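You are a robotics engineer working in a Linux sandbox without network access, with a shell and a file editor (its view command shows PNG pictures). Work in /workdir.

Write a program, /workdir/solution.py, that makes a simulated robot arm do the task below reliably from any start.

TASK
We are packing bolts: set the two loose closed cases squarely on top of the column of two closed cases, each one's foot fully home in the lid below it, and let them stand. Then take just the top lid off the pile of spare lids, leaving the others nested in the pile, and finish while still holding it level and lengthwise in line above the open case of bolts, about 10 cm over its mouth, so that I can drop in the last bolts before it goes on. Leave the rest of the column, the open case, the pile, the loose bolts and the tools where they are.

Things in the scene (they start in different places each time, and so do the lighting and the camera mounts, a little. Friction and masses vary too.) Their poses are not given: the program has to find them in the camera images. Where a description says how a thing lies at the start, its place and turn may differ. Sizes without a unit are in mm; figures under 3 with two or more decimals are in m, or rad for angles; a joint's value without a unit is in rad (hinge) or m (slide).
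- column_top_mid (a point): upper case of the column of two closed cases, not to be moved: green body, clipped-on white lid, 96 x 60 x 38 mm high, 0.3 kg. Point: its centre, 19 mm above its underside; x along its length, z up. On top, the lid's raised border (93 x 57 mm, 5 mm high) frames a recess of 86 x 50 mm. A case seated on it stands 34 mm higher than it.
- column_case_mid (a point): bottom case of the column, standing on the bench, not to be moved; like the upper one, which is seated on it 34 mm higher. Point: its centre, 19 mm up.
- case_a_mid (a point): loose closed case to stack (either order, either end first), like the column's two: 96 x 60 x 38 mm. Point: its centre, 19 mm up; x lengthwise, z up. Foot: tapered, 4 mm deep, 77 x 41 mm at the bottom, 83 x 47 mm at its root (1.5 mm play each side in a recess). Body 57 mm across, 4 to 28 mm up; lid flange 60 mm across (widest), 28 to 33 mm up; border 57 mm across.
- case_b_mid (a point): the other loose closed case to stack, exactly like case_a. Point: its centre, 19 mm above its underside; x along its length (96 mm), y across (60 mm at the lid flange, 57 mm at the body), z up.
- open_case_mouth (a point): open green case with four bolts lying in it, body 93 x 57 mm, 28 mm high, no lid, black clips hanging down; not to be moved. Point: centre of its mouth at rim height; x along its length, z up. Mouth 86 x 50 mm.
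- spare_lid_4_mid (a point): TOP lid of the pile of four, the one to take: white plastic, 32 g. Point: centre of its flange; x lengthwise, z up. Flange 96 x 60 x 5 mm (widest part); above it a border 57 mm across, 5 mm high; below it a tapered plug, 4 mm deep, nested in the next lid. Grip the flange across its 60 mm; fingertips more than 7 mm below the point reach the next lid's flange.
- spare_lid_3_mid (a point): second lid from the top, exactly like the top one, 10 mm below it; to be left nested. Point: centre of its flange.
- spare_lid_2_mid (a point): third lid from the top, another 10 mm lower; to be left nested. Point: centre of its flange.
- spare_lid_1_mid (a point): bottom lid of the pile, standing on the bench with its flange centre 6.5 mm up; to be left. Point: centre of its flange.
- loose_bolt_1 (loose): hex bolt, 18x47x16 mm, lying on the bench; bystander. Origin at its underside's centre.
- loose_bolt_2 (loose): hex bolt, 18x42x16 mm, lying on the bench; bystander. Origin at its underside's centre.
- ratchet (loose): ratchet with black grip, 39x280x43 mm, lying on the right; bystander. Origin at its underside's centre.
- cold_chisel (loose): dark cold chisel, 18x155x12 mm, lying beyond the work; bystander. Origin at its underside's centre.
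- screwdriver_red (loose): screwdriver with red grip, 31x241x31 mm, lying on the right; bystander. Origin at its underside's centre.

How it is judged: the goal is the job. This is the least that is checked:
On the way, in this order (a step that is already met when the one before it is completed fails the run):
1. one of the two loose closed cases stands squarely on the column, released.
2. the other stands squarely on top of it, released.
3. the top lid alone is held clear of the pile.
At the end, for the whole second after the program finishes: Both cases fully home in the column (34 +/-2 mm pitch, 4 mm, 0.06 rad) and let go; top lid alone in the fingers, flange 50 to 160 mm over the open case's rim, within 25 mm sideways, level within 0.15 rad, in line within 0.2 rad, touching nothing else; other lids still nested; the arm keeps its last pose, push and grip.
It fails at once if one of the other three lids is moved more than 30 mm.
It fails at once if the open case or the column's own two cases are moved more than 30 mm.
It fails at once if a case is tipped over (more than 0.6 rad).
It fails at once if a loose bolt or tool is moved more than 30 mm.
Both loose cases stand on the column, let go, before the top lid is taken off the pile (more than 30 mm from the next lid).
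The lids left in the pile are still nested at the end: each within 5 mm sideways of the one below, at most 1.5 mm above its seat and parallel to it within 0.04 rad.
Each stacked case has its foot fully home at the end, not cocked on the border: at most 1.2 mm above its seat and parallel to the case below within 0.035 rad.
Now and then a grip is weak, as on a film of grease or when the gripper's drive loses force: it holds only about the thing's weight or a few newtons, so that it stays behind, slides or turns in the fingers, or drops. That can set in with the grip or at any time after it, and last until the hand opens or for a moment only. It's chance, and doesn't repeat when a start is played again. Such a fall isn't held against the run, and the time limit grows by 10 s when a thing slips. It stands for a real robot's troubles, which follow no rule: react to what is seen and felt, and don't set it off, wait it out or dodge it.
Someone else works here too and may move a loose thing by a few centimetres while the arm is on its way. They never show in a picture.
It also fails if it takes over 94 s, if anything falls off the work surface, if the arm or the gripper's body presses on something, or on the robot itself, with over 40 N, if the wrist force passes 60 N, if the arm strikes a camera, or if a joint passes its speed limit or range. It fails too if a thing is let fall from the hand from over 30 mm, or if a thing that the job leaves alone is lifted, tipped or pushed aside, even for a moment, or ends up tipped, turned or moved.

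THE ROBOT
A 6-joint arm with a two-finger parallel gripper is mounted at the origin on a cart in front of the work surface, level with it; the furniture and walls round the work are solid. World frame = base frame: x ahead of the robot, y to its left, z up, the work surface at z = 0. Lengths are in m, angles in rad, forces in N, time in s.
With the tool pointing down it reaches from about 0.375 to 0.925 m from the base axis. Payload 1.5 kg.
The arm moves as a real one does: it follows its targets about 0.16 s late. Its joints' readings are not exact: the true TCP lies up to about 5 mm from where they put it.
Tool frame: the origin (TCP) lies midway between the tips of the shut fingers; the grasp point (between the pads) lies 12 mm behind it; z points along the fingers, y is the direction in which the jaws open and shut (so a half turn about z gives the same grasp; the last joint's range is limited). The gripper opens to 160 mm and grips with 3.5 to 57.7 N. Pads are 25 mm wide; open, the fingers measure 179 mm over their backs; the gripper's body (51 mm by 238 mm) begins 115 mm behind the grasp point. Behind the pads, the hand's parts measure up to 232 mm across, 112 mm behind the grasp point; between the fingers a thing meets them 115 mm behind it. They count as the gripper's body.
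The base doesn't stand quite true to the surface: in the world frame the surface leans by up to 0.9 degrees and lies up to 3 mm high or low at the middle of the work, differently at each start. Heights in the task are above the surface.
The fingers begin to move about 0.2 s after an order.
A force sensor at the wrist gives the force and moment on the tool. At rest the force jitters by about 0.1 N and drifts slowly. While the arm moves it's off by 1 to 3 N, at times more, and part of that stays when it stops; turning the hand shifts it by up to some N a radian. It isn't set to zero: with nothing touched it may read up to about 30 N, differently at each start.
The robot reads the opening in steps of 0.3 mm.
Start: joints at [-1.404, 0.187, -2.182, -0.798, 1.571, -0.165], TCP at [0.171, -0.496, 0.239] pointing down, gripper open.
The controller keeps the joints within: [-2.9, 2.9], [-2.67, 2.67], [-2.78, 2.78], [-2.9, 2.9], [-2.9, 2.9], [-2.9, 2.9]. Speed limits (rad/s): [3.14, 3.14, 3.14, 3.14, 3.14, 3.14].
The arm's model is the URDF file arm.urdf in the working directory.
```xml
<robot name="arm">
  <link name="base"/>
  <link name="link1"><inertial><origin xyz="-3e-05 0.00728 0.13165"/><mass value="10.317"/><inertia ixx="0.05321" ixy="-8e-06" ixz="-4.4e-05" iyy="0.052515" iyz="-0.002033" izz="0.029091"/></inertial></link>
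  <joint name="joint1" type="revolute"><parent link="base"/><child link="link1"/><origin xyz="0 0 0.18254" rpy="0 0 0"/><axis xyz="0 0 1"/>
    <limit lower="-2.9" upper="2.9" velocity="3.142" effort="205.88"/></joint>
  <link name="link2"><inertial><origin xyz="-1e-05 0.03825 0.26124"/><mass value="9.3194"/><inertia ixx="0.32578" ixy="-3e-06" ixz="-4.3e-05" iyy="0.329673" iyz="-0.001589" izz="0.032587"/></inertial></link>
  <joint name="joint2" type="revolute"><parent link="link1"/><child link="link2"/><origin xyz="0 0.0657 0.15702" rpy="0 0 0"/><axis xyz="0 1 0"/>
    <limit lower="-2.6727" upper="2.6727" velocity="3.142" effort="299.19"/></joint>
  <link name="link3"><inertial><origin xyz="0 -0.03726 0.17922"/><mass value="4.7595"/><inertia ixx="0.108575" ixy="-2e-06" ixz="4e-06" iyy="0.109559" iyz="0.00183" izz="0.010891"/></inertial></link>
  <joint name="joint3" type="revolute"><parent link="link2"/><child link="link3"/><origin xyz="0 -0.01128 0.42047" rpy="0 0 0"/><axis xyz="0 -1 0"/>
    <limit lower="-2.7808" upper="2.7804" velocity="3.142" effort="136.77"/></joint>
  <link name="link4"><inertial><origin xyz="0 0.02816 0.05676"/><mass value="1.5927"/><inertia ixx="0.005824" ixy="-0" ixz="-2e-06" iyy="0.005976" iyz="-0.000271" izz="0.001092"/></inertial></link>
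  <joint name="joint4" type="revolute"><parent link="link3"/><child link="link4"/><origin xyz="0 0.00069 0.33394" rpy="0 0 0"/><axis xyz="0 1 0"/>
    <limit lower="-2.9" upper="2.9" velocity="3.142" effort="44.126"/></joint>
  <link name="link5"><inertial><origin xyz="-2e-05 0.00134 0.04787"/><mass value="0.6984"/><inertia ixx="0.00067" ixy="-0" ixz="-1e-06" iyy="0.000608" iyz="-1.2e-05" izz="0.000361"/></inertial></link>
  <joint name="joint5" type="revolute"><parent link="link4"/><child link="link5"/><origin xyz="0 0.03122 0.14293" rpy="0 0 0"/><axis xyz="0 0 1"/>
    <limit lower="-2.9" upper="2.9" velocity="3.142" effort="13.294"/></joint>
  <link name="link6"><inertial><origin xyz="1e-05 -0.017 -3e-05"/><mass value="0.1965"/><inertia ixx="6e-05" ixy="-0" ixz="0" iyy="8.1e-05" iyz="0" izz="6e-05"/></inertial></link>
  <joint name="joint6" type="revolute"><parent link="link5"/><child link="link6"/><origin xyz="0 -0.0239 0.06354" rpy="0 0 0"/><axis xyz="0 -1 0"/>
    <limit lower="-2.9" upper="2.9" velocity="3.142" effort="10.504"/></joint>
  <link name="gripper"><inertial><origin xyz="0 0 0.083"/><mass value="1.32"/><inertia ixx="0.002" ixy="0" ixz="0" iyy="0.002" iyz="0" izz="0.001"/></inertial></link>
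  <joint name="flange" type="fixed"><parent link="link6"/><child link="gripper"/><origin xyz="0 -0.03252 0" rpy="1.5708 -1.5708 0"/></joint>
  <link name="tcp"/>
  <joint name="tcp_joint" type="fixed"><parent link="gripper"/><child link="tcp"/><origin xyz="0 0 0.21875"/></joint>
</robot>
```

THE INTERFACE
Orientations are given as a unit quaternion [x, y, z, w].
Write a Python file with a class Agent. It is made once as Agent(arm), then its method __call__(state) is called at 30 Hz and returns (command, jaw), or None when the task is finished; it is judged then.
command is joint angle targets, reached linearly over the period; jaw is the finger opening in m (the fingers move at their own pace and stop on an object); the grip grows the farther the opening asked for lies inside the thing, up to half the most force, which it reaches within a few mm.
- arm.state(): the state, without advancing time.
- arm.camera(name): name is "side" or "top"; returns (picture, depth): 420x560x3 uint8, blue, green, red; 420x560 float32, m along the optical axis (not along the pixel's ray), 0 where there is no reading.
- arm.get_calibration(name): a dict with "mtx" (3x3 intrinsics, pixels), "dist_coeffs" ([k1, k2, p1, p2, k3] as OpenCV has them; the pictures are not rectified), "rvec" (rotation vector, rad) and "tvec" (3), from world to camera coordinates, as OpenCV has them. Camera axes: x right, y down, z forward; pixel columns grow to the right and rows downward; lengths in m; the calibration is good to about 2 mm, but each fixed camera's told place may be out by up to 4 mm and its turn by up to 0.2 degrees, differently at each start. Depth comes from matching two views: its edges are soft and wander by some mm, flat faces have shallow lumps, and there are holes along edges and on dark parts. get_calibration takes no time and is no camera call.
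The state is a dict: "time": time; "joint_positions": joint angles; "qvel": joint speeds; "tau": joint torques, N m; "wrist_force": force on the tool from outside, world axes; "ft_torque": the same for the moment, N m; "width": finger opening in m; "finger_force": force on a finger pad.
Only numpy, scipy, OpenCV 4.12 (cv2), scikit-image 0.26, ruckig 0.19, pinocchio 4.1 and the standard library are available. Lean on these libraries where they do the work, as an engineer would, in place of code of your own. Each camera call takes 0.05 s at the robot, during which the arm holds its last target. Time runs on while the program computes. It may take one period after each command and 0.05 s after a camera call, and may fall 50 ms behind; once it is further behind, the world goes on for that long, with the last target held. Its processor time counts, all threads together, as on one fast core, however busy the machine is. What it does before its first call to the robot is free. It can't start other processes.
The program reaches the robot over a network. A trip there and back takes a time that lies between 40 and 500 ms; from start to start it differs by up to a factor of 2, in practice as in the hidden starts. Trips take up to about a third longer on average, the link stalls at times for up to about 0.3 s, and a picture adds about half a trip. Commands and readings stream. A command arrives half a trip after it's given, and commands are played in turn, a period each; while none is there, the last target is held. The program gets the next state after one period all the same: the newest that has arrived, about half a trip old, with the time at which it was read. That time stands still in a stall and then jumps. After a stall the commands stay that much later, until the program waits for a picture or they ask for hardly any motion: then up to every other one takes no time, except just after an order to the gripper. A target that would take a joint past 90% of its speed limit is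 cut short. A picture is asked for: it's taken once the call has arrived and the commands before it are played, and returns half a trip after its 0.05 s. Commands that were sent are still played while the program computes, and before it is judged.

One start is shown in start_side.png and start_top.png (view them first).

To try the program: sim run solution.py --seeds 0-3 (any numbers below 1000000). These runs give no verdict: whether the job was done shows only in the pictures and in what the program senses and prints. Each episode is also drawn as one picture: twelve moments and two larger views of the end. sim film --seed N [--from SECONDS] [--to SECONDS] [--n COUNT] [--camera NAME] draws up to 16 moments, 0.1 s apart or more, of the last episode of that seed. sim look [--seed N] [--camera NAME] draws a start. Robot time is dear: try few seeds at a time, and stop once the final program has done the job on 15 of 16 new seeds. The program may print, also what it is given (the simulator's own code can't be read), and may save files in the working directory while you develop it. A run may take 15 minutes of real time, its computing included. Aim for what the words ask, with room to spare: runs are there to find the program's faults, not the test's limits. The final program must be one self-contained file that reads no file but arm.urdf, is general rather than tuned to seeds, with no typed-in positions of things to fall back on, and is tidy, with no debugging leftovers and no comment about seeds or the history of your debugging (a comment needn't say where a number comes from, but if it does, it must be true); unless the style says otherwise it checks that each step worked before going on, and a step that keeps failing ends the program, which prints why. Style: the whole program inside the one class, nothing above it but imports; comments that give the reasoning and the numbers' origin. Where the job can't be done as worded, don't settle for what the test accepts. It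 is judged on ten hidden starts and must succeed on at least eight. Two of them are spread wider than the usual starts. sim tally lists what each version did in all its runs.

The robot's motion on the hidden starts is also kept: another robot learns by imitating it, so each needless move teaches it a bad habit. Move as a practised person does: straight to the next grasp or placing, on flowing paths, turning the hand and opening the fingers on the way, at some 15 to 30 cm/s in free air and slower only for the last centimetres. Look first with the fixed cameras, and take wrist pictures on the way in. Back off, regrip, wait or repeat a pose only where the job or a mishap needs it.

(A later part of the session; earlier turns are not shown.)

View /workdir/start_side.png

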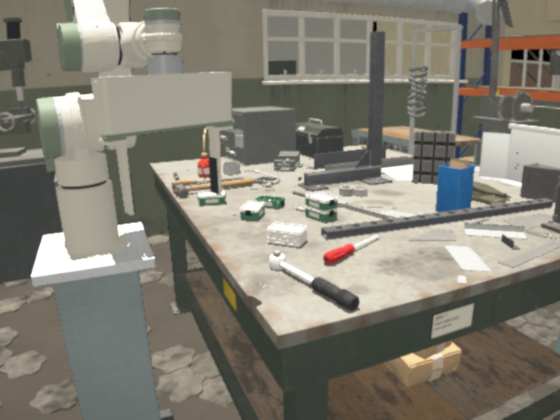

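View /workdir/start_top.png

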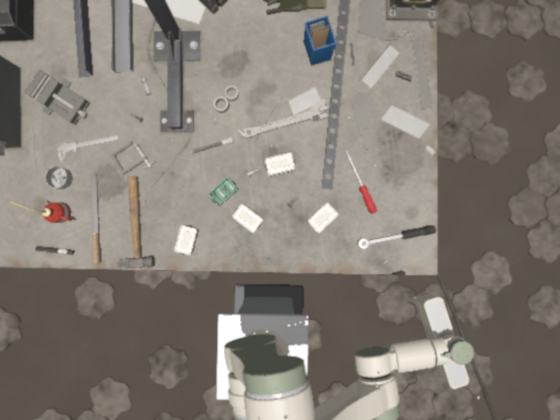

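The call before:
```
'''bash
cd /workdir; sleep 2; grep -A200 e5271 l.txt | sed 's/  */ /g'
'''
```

```text
e5271 [('start', 0.3), ('h150', 4.3), ('h65', 6.3), ('down', 8.3), ('grip', 10.1), ('lift', 12.1), ('over', 15.3), ('turn', 17.9), ('turn', 20.4), ('low', 22.9), ('touch', 25.7), ('open', 27.0), ('up', 28.8), ('h', 31.6), ('h', 34.4)]
0.00 [ 170.1 -490.6 233.7] [-0. -0. 0.] [-0.1 1.7 14.8 27.1 0.1 -0. ] [0. 0. 0.] [0. 0. 0.] 159.9 0.0
0.57 [ 173.5 -481.6 232.8] [-3.9 -5.9 -1.4] [-9.6 12.9 19.7 16.7 0.1 8.9] [-0.3 0.4 -0.8] [ 6.4 2.1 -1.2] 157.6 0.0
0.87 [ 189.5 -438.3 228.1] [-14.8 -38.8 3.9] [-45.9 55.2 88.3 34. -0. 34.2] [ 0.4 -0.2 -0.9] [-3.6 1.5 0.1] 103.9 0.0
1.17 [ 221.8 -351.1 218.8] [-28.5 -77.4 8.6] [-114.8 101.6 151.9 49.9 -0.1 43.7] [-0.2 0.1 -0.7] [-3.6 1.8 -1.6] 99.9 0.0
1.47 [ 267.8 -226.8 205.5] [ -40.4 -111.2 12.8] [-240.6 107.3 153.8 45. -0.2 -12. ] [ 0. -0.8 -0.7] [-1.1 4.8 -0.6] 99.9 0.0
1.77 [321.1 -82.7 190.1] [ -46.3 -131.5 15.7] [-396.9 -23.2 67.7 86.2 0. -127.2] [-0.3 -0.8 0.9] [ 0.1 0.7 -1.6] 99.9 0.0
2.07 [373.5 58.9 175. ] [ -44.2 -130.1 16.5] [-398.2 -184.6 -76.1 99.9 0.2 -135.1] [-2. -0.4 0.8] [ 5.3 -2.1 -1.6] 99.9 0.0
2.37 [416.9 176.1 162.4] [ -37.8 -107.8 13.1] [-255.6 -168.9 -167.9 -1.3 0.3 -40.4] [ 0.3 1.5 -0.1] [ 6.7 -1.2 -2.3] 99.9 0.0
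2.67 [445.6 253.6 154.2] [-24.9 -70.6 8.9] [-127.5 -106.7 -149.6 -45.6 0.3 13.8] [ 0.2 1.3 -2.9] [ 9.3 -0.6 -2.1] 99.9 0.0
2.97 [458.2 287.8 150.5] [-11.4 -30.6 3.9] [-46.7 -46.8 -74.7 -29.7 0.3 15.4] [-0.1 0.1 -1.4] [ 8.9 -0.8 -2.4] 99.9 0.0
3.27 [460. 292.6 150. ] [-2.1 -4.6 0.6] [ -6.5 -7.5 -12.7 -5.6 0.2 2.9] [-0.6 0.2 -0.5] [ 6.9 -0.6 -2.2] 99.9 0.0
3.57 [460. 292.6 150. ] [-0.2 -0.6 0.1] [-0.9 -0.9 -1.3 -0.4 -0. 0.1] [-1.1 -0.4 -0.2] [ 4.6 0.9 -3.6] 99.9 0.0
3.87 [460. 292.6 150. ] [-0. -0.2 0. ] [-0.3 -0.2 -0.3 -0.1 -0. 0. ] [-1.5 -0.1 -0.3] [ 4.4 1.3 -3.9] 99.9 0.0
4.49 [460. 292.6 142.6] [ 0. -0. 7.3] [ 0. -19.7 5.4 25.1 -0.1 -0. ] [-1.2 -0.1 -0.1] [ 4. 0.4 -3. ] 99.9 0.0
4.79 [460. 292.6 102.2] [ 1.3 0.6 36.9] [ 0.1 -101.4 19.8 117.9 -0.1 -0. ] [-0.8 -0.1 0.1] [ 5.1 -0.1 -3.6] 99.9 0.0
5.09 [460. 292.6 68. ] [ 0.3 0.1 28.1] [ 0. -83.5 7. 92. -0. -0. ] [-0.8 -0.8 -0.4] [ 3.3 0.9 -2.9] 99.9 0.0
5.39 [460. 292.6 65. ] [-0.5 -0.2 1.5] [-0. -6.5 1.5 11.9 -0. -0. ] [-1.1 -0.2 -0.9] [ 4.3 2.1 -3.5] 99.9 0.0
5.69 [460. 292.6 65. ] [0.6 0.2 0.8] [ 0. -1.4 0.5 0.3 -0.1 0. ] [-1. -0.2 -0.6] [ 3.6 1.3 -3.3] 99.9 0.0
5.99 [460. 292.6 65. ] [0.1 0.1 0.3] [ 0. -0.5 0.1 0.1 -0.1 0. ] [-0.9 0.1 -0.5] [ 5.1 0.7 -3.8] 99.9 0.0
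6.60 [460. 292.6 54.3] [ 0.2 0.1 10.6] [ 0.1 -31.5 -0.4 30.5 -0. -0. ] [-0.8 0.2 0.3] [ 5.2 0.3 -1.8] 99.9 0.0
6.91 [460. 292.6 27.3] [-0.1 -0. 24. ] [ 0.1 -73. -5.9 67. -0. -0. ] [-0.5 -0.3 0. ] [ 3.4 0. -3.7] 99.9 0.0
7.21 [460. 292.6 14.1] [-0.6 -0.3 10.4] [ -0. -33.1 -4.5 31. -0. -0. ] [-0.7 0.3 -0.7] [ 4.1 0.7 -3.7] 99.9 0.0
7.51 [460. 292.6 14. ] [0. 0. 0.5] [ 0. -1.6 -0.1 1.7 -0. -0. ] [-1.1 -0.3 -1. ] [ 3.9 0.1 -2.8] 99.9 0.0
7.81 [460. 292.6 14. ] [0.3 0.1 0.5] [ 0. -0.8 0.1 -0. -0. 0. ] [-1.4 -0.4 -0.4] [ 5. 0.7 -3.2] 99.9 0.0
8.42 [460. 292.6 14. ] [0.1 0. 0. ] [ 0.1 -0. 0.1 -0. -0. -0. ] [-1.1 -0.3 -0.7] [ 4.5 1.3 -3.4] 99.9 0.0
8.72 [460. 292.6 14. ] [0. 0.1 0. ] [ 0. -0. 0.1 -0. 0. -0. ] [-1.4 -0.1 -0.5] [ 3.6 -0.2 -2.2] 82.9 0.0
9.02 [460. 292.6 14. ] [0. 0.2 0.1] [-0.1 -0. 0.1 -0.1 0.9 -0.1] [-1.2 -0.4 0. ] [ 7.6 9.8 -0.6] 59.7 28.6
9.32 [460. 292.6 14. ] [0. 0.2 0.1] [ 0. -0. 0.1 -0.1 0.5 -0. ] [-1.1 -0.5 -0.2] [ 2.2 2.1 -2.5] 59.7 28.6
9.62 [460. 292.6 14. ] [0. 0.2 0.1] [ 0. -0. 0.1 -0.1 0.6 -0. ] [-1.1 -0.5 0.1] [ 3. 2.8 -2.1] 59.7 28.6
10.22 [460. 292.6 16. ] [ 0. 0.2 -2. ] [ 0. 6.2 1. -5.4 0.6 -0. ] [-1.1 -0.4 0. ] [ 3. 3.4 -2.4] 59.7 28.6
10.53 [460. 292.6 53.9] [ -1.6 -0.6 -36.6] [ -0. 107.9 8.6 -93.8 0.4 -0. ] [-1.5 0. -4.6] [ 3.9 2.4 -3.3] 59.7 28.6
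10.82 [460. 292.6 107.1] [ -0.2 0.1 -46.2] [ 0.1 136.5 -8.4 -144.3 0.4 -0. ] [-1.4 1.1 -2.9] [ 7.6 -1.4 -2.5] 59.7 28.6
11.08 [460. 292.6 120. ] [ -0.5 -0.1 -15. ] [ 0.1 43.1 -9.9 -55.1 0.2 -0. ] [-0.6 0.6 -3.1] [ 3.1 -1.4 -2.7] 59.7 28.6
11.43 [460. 292.6 120. ] [-1.2 -0.4 -1.4] [ 0.1 1.7 -2.1 -1.1 0.1 -0. ] [-1.3 -0.1 -3.8] [ 4.1 3.3 -2.4] 59.7 28.6
11.72 [460. 292.6 120. ] [-0.4 -0.1 -0.6] [ 0.1 0.9 -0.4 -0.1 0. 0. ] [-1.1 -0.1 -3.2] [ 4.9 1.5 -3.2] 59.7 28.6
12.34 [462.9 290.9 120. ] [-3. 1.7 -0. ] [ 5. -1.8 -4.9 -3. 0. -1.1] [-1.2 -0.3 -3.5] [ 5. 1.1 -2.5] 59.7 28.6
12.64 [487. 277.3 120. ] [-21.9 13. 0.7] [ 36.8 -16. -38.3 -23.6 0.2 -9.3] [-0.9 -0.2 -3. ] [ 7.4 5.4 -3.8] 59.7 28.6
12.94 [536.8 249.2 120. ] [-44. 24.9 -0.1] [ 65.7 -34.1 -87. -52.6 0.1 -24.5] [-0.2 0.9 -3. ] [ 7.7 6.1 -3.1] 59.7 28.6
13.24 [598.2 214.6 120. ] [-57.2 32.2 -0.5] [ 74. -52.7 -131.2 -77.6 0.1 -42.8] [-2.6 0.6 -3.3] [17. 10.9 -2.2] 59.7 28.6
13.54 [650.2 185.2 120. ] [-50. 27.4 -1.2] [ 55.4 -53.2 -130.9 -75.9 -0.7 -46.1] [-1.9 -0.6 -4.9] [ 4.7 -1.3 -2.6] 59.7 28.6
13.84 [677.4 169.9 120. ] [-26.7 13.4 -2. ] [ 25.2 -29.5 -76. -43.8 -0.9 -27.6] [-0.5 -0.8 -3.5] [ 1.4 -6.8 -3.4] 59.7 28.6
14.14 [681.7 167.5 120. ] [-5.1 1.7 -1.4] [ 3.6 -4.3 -14.6 -8.4 -0.8 -5.4] [-1.1 -0.2 -3. ] [ 1.8 -5.2 -3.6] 59.7 28.6
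14.43 [681.7 167.5 120. ] [-0.7 0.4 -0.2] [ 0.7 -0.4 -1.4 -0.2 -0. -0.2] [-0.4 0.3 -3.2] [ 3.6 0.7 -1.5] 59.7 28.6
14.74 [681.7 167.5 120. ] [-0.2 0.1 -0. ] [ 0.2 -0.1 -0.3 0. -0. 0. ] [-1.2 0.3 -3.4] [ 3.9 0.3 -2.1] 59.7 28.6
15.53 [681.7 167.5 120. ] [-0. 0. -0.] [ -0. 0. -0. 0. 0. -23.4] [-1. -0. -3.4] [ 4.7 -0.1 -1.5] 59.7 28.6
15.83 [681.7 167.5 120. ] [-0. 0. -0.] [ 0. -0. -0. 0. 0.1 -155.3] [-0.5 -0.1 -3.4] [ 5.3 -0.4 -1.4] 59.7 28.6
16.13 [681.7 167.5 120. ] [-0. 0. -0.] [ -0. 0. -0. 0. 0.1 -257.8] [-0.7 -0.1 -3.4] [ 6. 1.2 -1.3] 59.7 28.6
16.43 [681.7 167.5 120. ] [-0. 0. -0.] [ -0. -0. 0. 0. 0.1 -215.1] [-1.3 0.3 -2.8] [ 5.2 -0.4 -1.8] 59.7 28.6
16.73 [681.7 167.5 120. ] [-0. 0. -0.] [ 0. 0. 0. 0. 0.1 -72. ] [-0.3 -0.2 -3.4] [ 5.3 -0.3 -1.9] 59.7 28.6
17.03 [681.7 167.5 120. ] [-0. 0. 0.] [ 0. -0. 0. 0. 0.1 -4. ] [-0.2 0.4 -3. ] [ 7.1 -1.8 -1.1] 59.7 28.6
17.33 [681.7 167.5 120. ] [-0. 0. -0.] [ 0. 0. -0. 0. 0.1 -0.1] [-0.2 0.3 -3.3] [ 6. -1.1 -0.5] 59.7 28.6
17.95 [681.7 167.5 120. ] [0. 0. 0.] [ 0. -0. 0. 0. 0.1 9.8] [-0.3 0.5 -3. ] [ 5.2 -2.2 -0.9] 59.7 28.6
18.24 [681.7 167.5 120. ] [-0. 0. -0.] [ -0. 0. -0. 0. 0.1 210.5] [ 0.5 0.1 -3.1] [ 5.4 -1.2 -1.8] 59.7 28.6
18.55 [681.7 167.5 120. ] [0. 0. 0.] [ -0. 0. 0. 0. 0.1 463.1] [ 0.4 0.8 -3.4] [ 6.7 0.1 -2.1] 59.7 28.6
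18.85 [681.7 167.5 120. ] [-0. 0. -0.] [ -0. 0. 0. 0. 0. 476.8] [-1.4 -0.2 -3.1] [ 4.3 1.1 -1.4] 59.7 28.6
19.15 [681.7 167.5 120. ] [-0. 0. 0.] [ 0. -0. 0. 0. 0. 232.] [-0.5 0.1 -3.8] [ 3.1 -0. -1.7] 59.7 28.6
19.45 [681.7 167.5 120. ] [ 0. -0. 0.] [ 0. -0. 0. 0. -0. 23.8] [-1.2 -0.4 -3.1] [ 4. 0.8 -2.9] 59.7 28.6
19.74 [681.7 167.5 120. ] [ 0. -0. 0.] [-0. -0. 0. 0. -0. 0.8] [-0.7 -0.3 -3.1] [ 2.9 -0.3 -3.2] 59.7 28.6
20.05 [681.7 167.5 120. ] [ 0. -0. 0.] [ 0. -0. 0. 0. -0. -0.1] [-0.9 -0.4 -3.1] [ 2.7 0. -3. ] 59.7 28.6
20.67 [681.7 167.5 118.5] [0. 0. 1.5] [ 0. -2.8 0.6 3.4 -0. -58.4] [-1.2 -0.6 -3. ] [ 2.4 0.5 -3.1] 59.7 28.6
20.96 [681.7 167.5 112.9] [0.2 0. 5.3] [ -0. -9.6 2.8 12.6 -0. -201.8] [-0.9 0. -2.7] [ 2.2 -0.1 -3. ] 59.7 28.6
21.25 [681.7 167.5 105.6] [0.6 0.1 7.2] [ 0. -12.8 4. 16.3 0. -269. ] [-1. 0.1 -3.1] [ 3. 1.5 -4.3] 59.7 28.6
21.56 [681.7 167.5 100.8] [0.5 0.1 4.5] [ -0. -7.9 3. 10.8 0. -171.7] [-1.3 0.5 -2.7] [ 3.6 1.6 -3. ] 59.7 28.6
21.87 [681.7 167.5 100. ] [0.5 0.1 0.9] [ -0. -1. 2.1 3.1 0. -31.7] [-0.4 -0.1 -3.1] [ 4.2 0.1 -3.4] 59.7 28.6
22.16 [681.7 167.5 100. ] [0.2 0. 0.2] [ 0. -0. 0.6 0.4 0.1 -1.2] [-0.7 0.1 -3.4] [ 3.2 0.9 -1.9] 59.7 28.6
22.46 [681.7 167.5 100. ] [0. 0. 0.] [ 0. -0. 0.1 0.1 0.1 -0. ] [-0.8 0.5 -3.1] [ 4.1 0.5 -1.3] 59.7 28.6
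23.07 [681.7 167.5 98.1] [0.1 0. 1.9] [ 0. -3.5 0.5 3.7 0. 0. ] [-0.4 0.4 -2.9] [ 5.1 -0.5 -0.7] 59.7 28.6
23.37 [681.7 167.5 95.7] [-0.1 0. 2. ] [-0. -4. 0.4 4.7 0.1 0. ] [-0.2 0. -2.8] [ 3.9 -1.2 -0.6] 59.7 28.6
23.67 [681.7 167.5 93.3] [-0. 0. 2.1] [ 0. -4.2 0.5 4.7 -0. 0. ] [-0.5 0.1 -3.2] [ 4.3 -0.5 -1.8] 59.7 28.6
23.97 [681.7 167.5 90.9] [ 0. -0. 2.2] [-0. -4.2 0.5 4.7 -0. 0. ] [-0.5 0.3 -2.9] [ 3.3 0.4 -1.9] 59.7 28.6
24.27 [681.7 167.5 88.5] [ 0. -0. 2.2] [ 0. -4.3 0.4 4.7 -0. 0. ] [-0.7 0.6 -3.1] [ 5.1 -0.3 -2.1] 59.7 28.6
24.57 [681.7 167.5 86.1] [0.5 0. 2.8] [ 0. -4.7 0.8 3.8 -0.2 0.1] [-1.7 0.4 0.7] [-2.1 26.1 -4.8] 59.7 28.6
24.87 [681.7 167.5 85.6] [2.3 0.1 3.2] [ 0.1 -2.9 1.7 -2.2 -0.8 -0. ] [-4.6 0.1 9.5] [-27. 100.8 -1.1] 59.7 28.6
25.16 [681.7 167.5 85.6] [2.5 0.1 3.2] [ 0.1 -2.6 1.8 -3.4 -1. 0.1] [-4.8 -0. 9.8] [-26.8 103.6 -3.9] 59.7 28.6
25.77 [681.7 167.5 85.6] [2.5 0.1 3.2] [ 0.1 -2.6 1.8 -3.4 -1. 0.1] [-4.6 0.2 10.1] [-26.3 104.3 -3.3] 59.7 28.6
26.07 [681.7 167.5 85.6] [ 0.3 -0.1 0.1] [-0.1 0.1 -0.2 -1.3 -0.2 0. ] [-1.3 -0. -1.3] [ 1.6 3.4 -1.5] 77.0 0.0
26.37 [681.7 167.5 85.6] [ 0.2 -0. 0. ] [ 0. 0.2 0. -0.7 -0.1 0. ] [-0.7 0.3 -0.6] [ 6.2 0.2 -1.7] 90.0 0.0
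26.68 [681.7 167.5 85.6] [-0. -0.1 -0.2] [-0. 0.3 -0. -0.2 -0.2 0. ] [-0.7 0.3 -0.7] [ 3.2 0.4 -2.1] 90.0 0.0
27.29 [681.7 167.5 101.2] [ -0.5 -0.1 -16. ] [ -0. 30.7 -3.3 -32.2 -0.1 0. ] [-0.6 0.5 -0.6] [ 5.8 -2.4 -3. ] 90.0 0.0
27.59 [681.7 167.5 140.5] [ -0.9 -0.2 -36. ] [ -0. 65.6 -15.8 -79. -0.2 0. ] [ 0. -0.3 -2.1] [ 3.8 0.2 -2.6] 90.0 0.0
27.88 [681.7 167.5 159.8] [ 0.8 0.1 -16. ] [ 0. 29. -10.5 -42.3 -0.1 0. ] [-0.5 0.5 -0.1] [ 4. -1. -4.] 90.0 0.0
28.19 [681.7 167.5 160. ] [-0.1 -0. -0.9] [ 0. 1.4 -0.9 -2.2 0. -0. ] [-0.5 -0. -0.3] [ 4.5 0.8 -3.2] 90.0 0.0
28.49 [681.6 167.5 160. ] [-0.3 -0. -0.6] [ 0. 0.8 -0.2 -0. 0. 0. ] [-0.5 0.3 -0.6] [ 4. 0.9 -2.9] 90.0 0.0
29.09 [676.1 149.5 159.3] [ 5.6 17.6 0.9] [24.5 14.4 33.7 19.2 0.2 6.7] [-0.4 0.3 -0.5] [ 8.2 -0.3 -2.3] 90.0 0.0
29.40 [652.8 73.4 156.3] [21.5 70.1 2.9] [103.7 47.4 112.2 64.5 0.5 32. ] [-0.3 1.9 0.8] [14.3 -2.2 -1.2] 90.0 0.0
29.68 [613.7 -54.1 151.2] [ 38.1 121.6 5.6] [199.4 49.2 130.5 80.2 0.4 74.8] [ 0.3 1.6 -1.5] [12.7 -1.7 -2.1] 90.0 0.0
30.00 [ 571.3 -192.5 145.8] [ 41.9 131.1 6.7] [228.3 5.1 44.9 37.5 0. 94. ] [-0.7 -0.1 0.2] [ 4.1 -2.5 -1.3] 90.0 0.0
30.31 [ 539.8 -295. 141.7] [30.6 94.1 6.2] [159.2 -28.6 -32.8 -7.9 -0.3 64. ] [-1.5 -2.1 0.2] [-2.7 -2.2 -1.3] 90.0 0.0
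30.60 [ 527.2 -336.3 140.1] [12.4 39. 3.7] [ 62.4 -21.3 -31.6 -14.3 -0.5 24.5] [-0.9 -1.8 0.3] [-4.6 4.3 -1.3] 90.0 0.0
30.89 [ 526.4 -338.9 140. ] [1. 3.6 1. ] [ 5.6 -3.7 -4.5 -2.4 -0.3 2.7] [ 0.1 -0.6 -0.2] [-2.3 1.3 -1.9] 90.0 0.0
31.20 [ 526.4 -338.9 140. ] [0.4 0.9 0.2] [ 1.6 -0.6 -0.6 -0.2 0.1 0.1] [-0.1 0.5 -0. ] [ 3.1 -0.9 -1.1] 90.0 0.0
31.82 [ 526.7 -333.8 140. ] [-0.3 -5. 0. ] [-6.6 3.5 7.8 4.3 0.1 18.2] [-0.2 0.2 -0.5] [ 2.9 1.6 -0.1] 90.0 0.0
32.12 [ 529.7 -292.4 140. ] [ -3.4 -38.7 -0.7] [-53.1 25.4 54.6 30.5 -0.2 132.7] [-0.4 -1.4 0. ] [-3.2 0.7 -1.8] 90.0 0.0
32.42 [ 535.9 -206.6 140. ] [ -5.8 -80.4 -0.1] [-121. 39.8 89.3 49.8 -0.4 270.8] [-1. -1.4 0.8] [-6.7 1.8 -3.3] 90.0 0.0
32.73 [ 543.5 -100.9 140. ] [ -6.2 -96.4 0.4] [-162.9 25.6 60.1 34.1 -0.1 310. ] [ 0.4 -0.7 -0.2] [ 1.3 -0.3 -2.7] 90.0 0.0
33.02 [549.9 -11.3 140. ] [ -5. -84. 0.7] [-151.8 2.7 9.4 6. 0.2 262.9] [-2.2 -0.2 -0. ] [ 5.4 0.6 -2.6] 90.0 0.0
33.33 [553.2 35.4 140. ] [ -2.7 -41.8 0.8] [-76.9 -7.1 -12.4 -6.6 0.5 132.7] [-1.6 -1.3 0.4] [10.1 3. -4.7] 90.0 0.0
33.62 [553.8 42.7 140. ] [-0.2 -7.1 1.3] [-13.1 -3.9 -4. -2.9 0.4 25.3] [-0.6 0.4 -0.4] [ 9.3 0.7 -4.8] 90.0 0.0
33.92 [553.8 42.7 140. ] [ 0. -0.7 0.2] [-1.3 -0.5 -0.4 -0.3 0.1 0.8] [-0.9 -0.7 -0.5] [ 2.7 -0.6 -4.1] 90.0 0.0
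```

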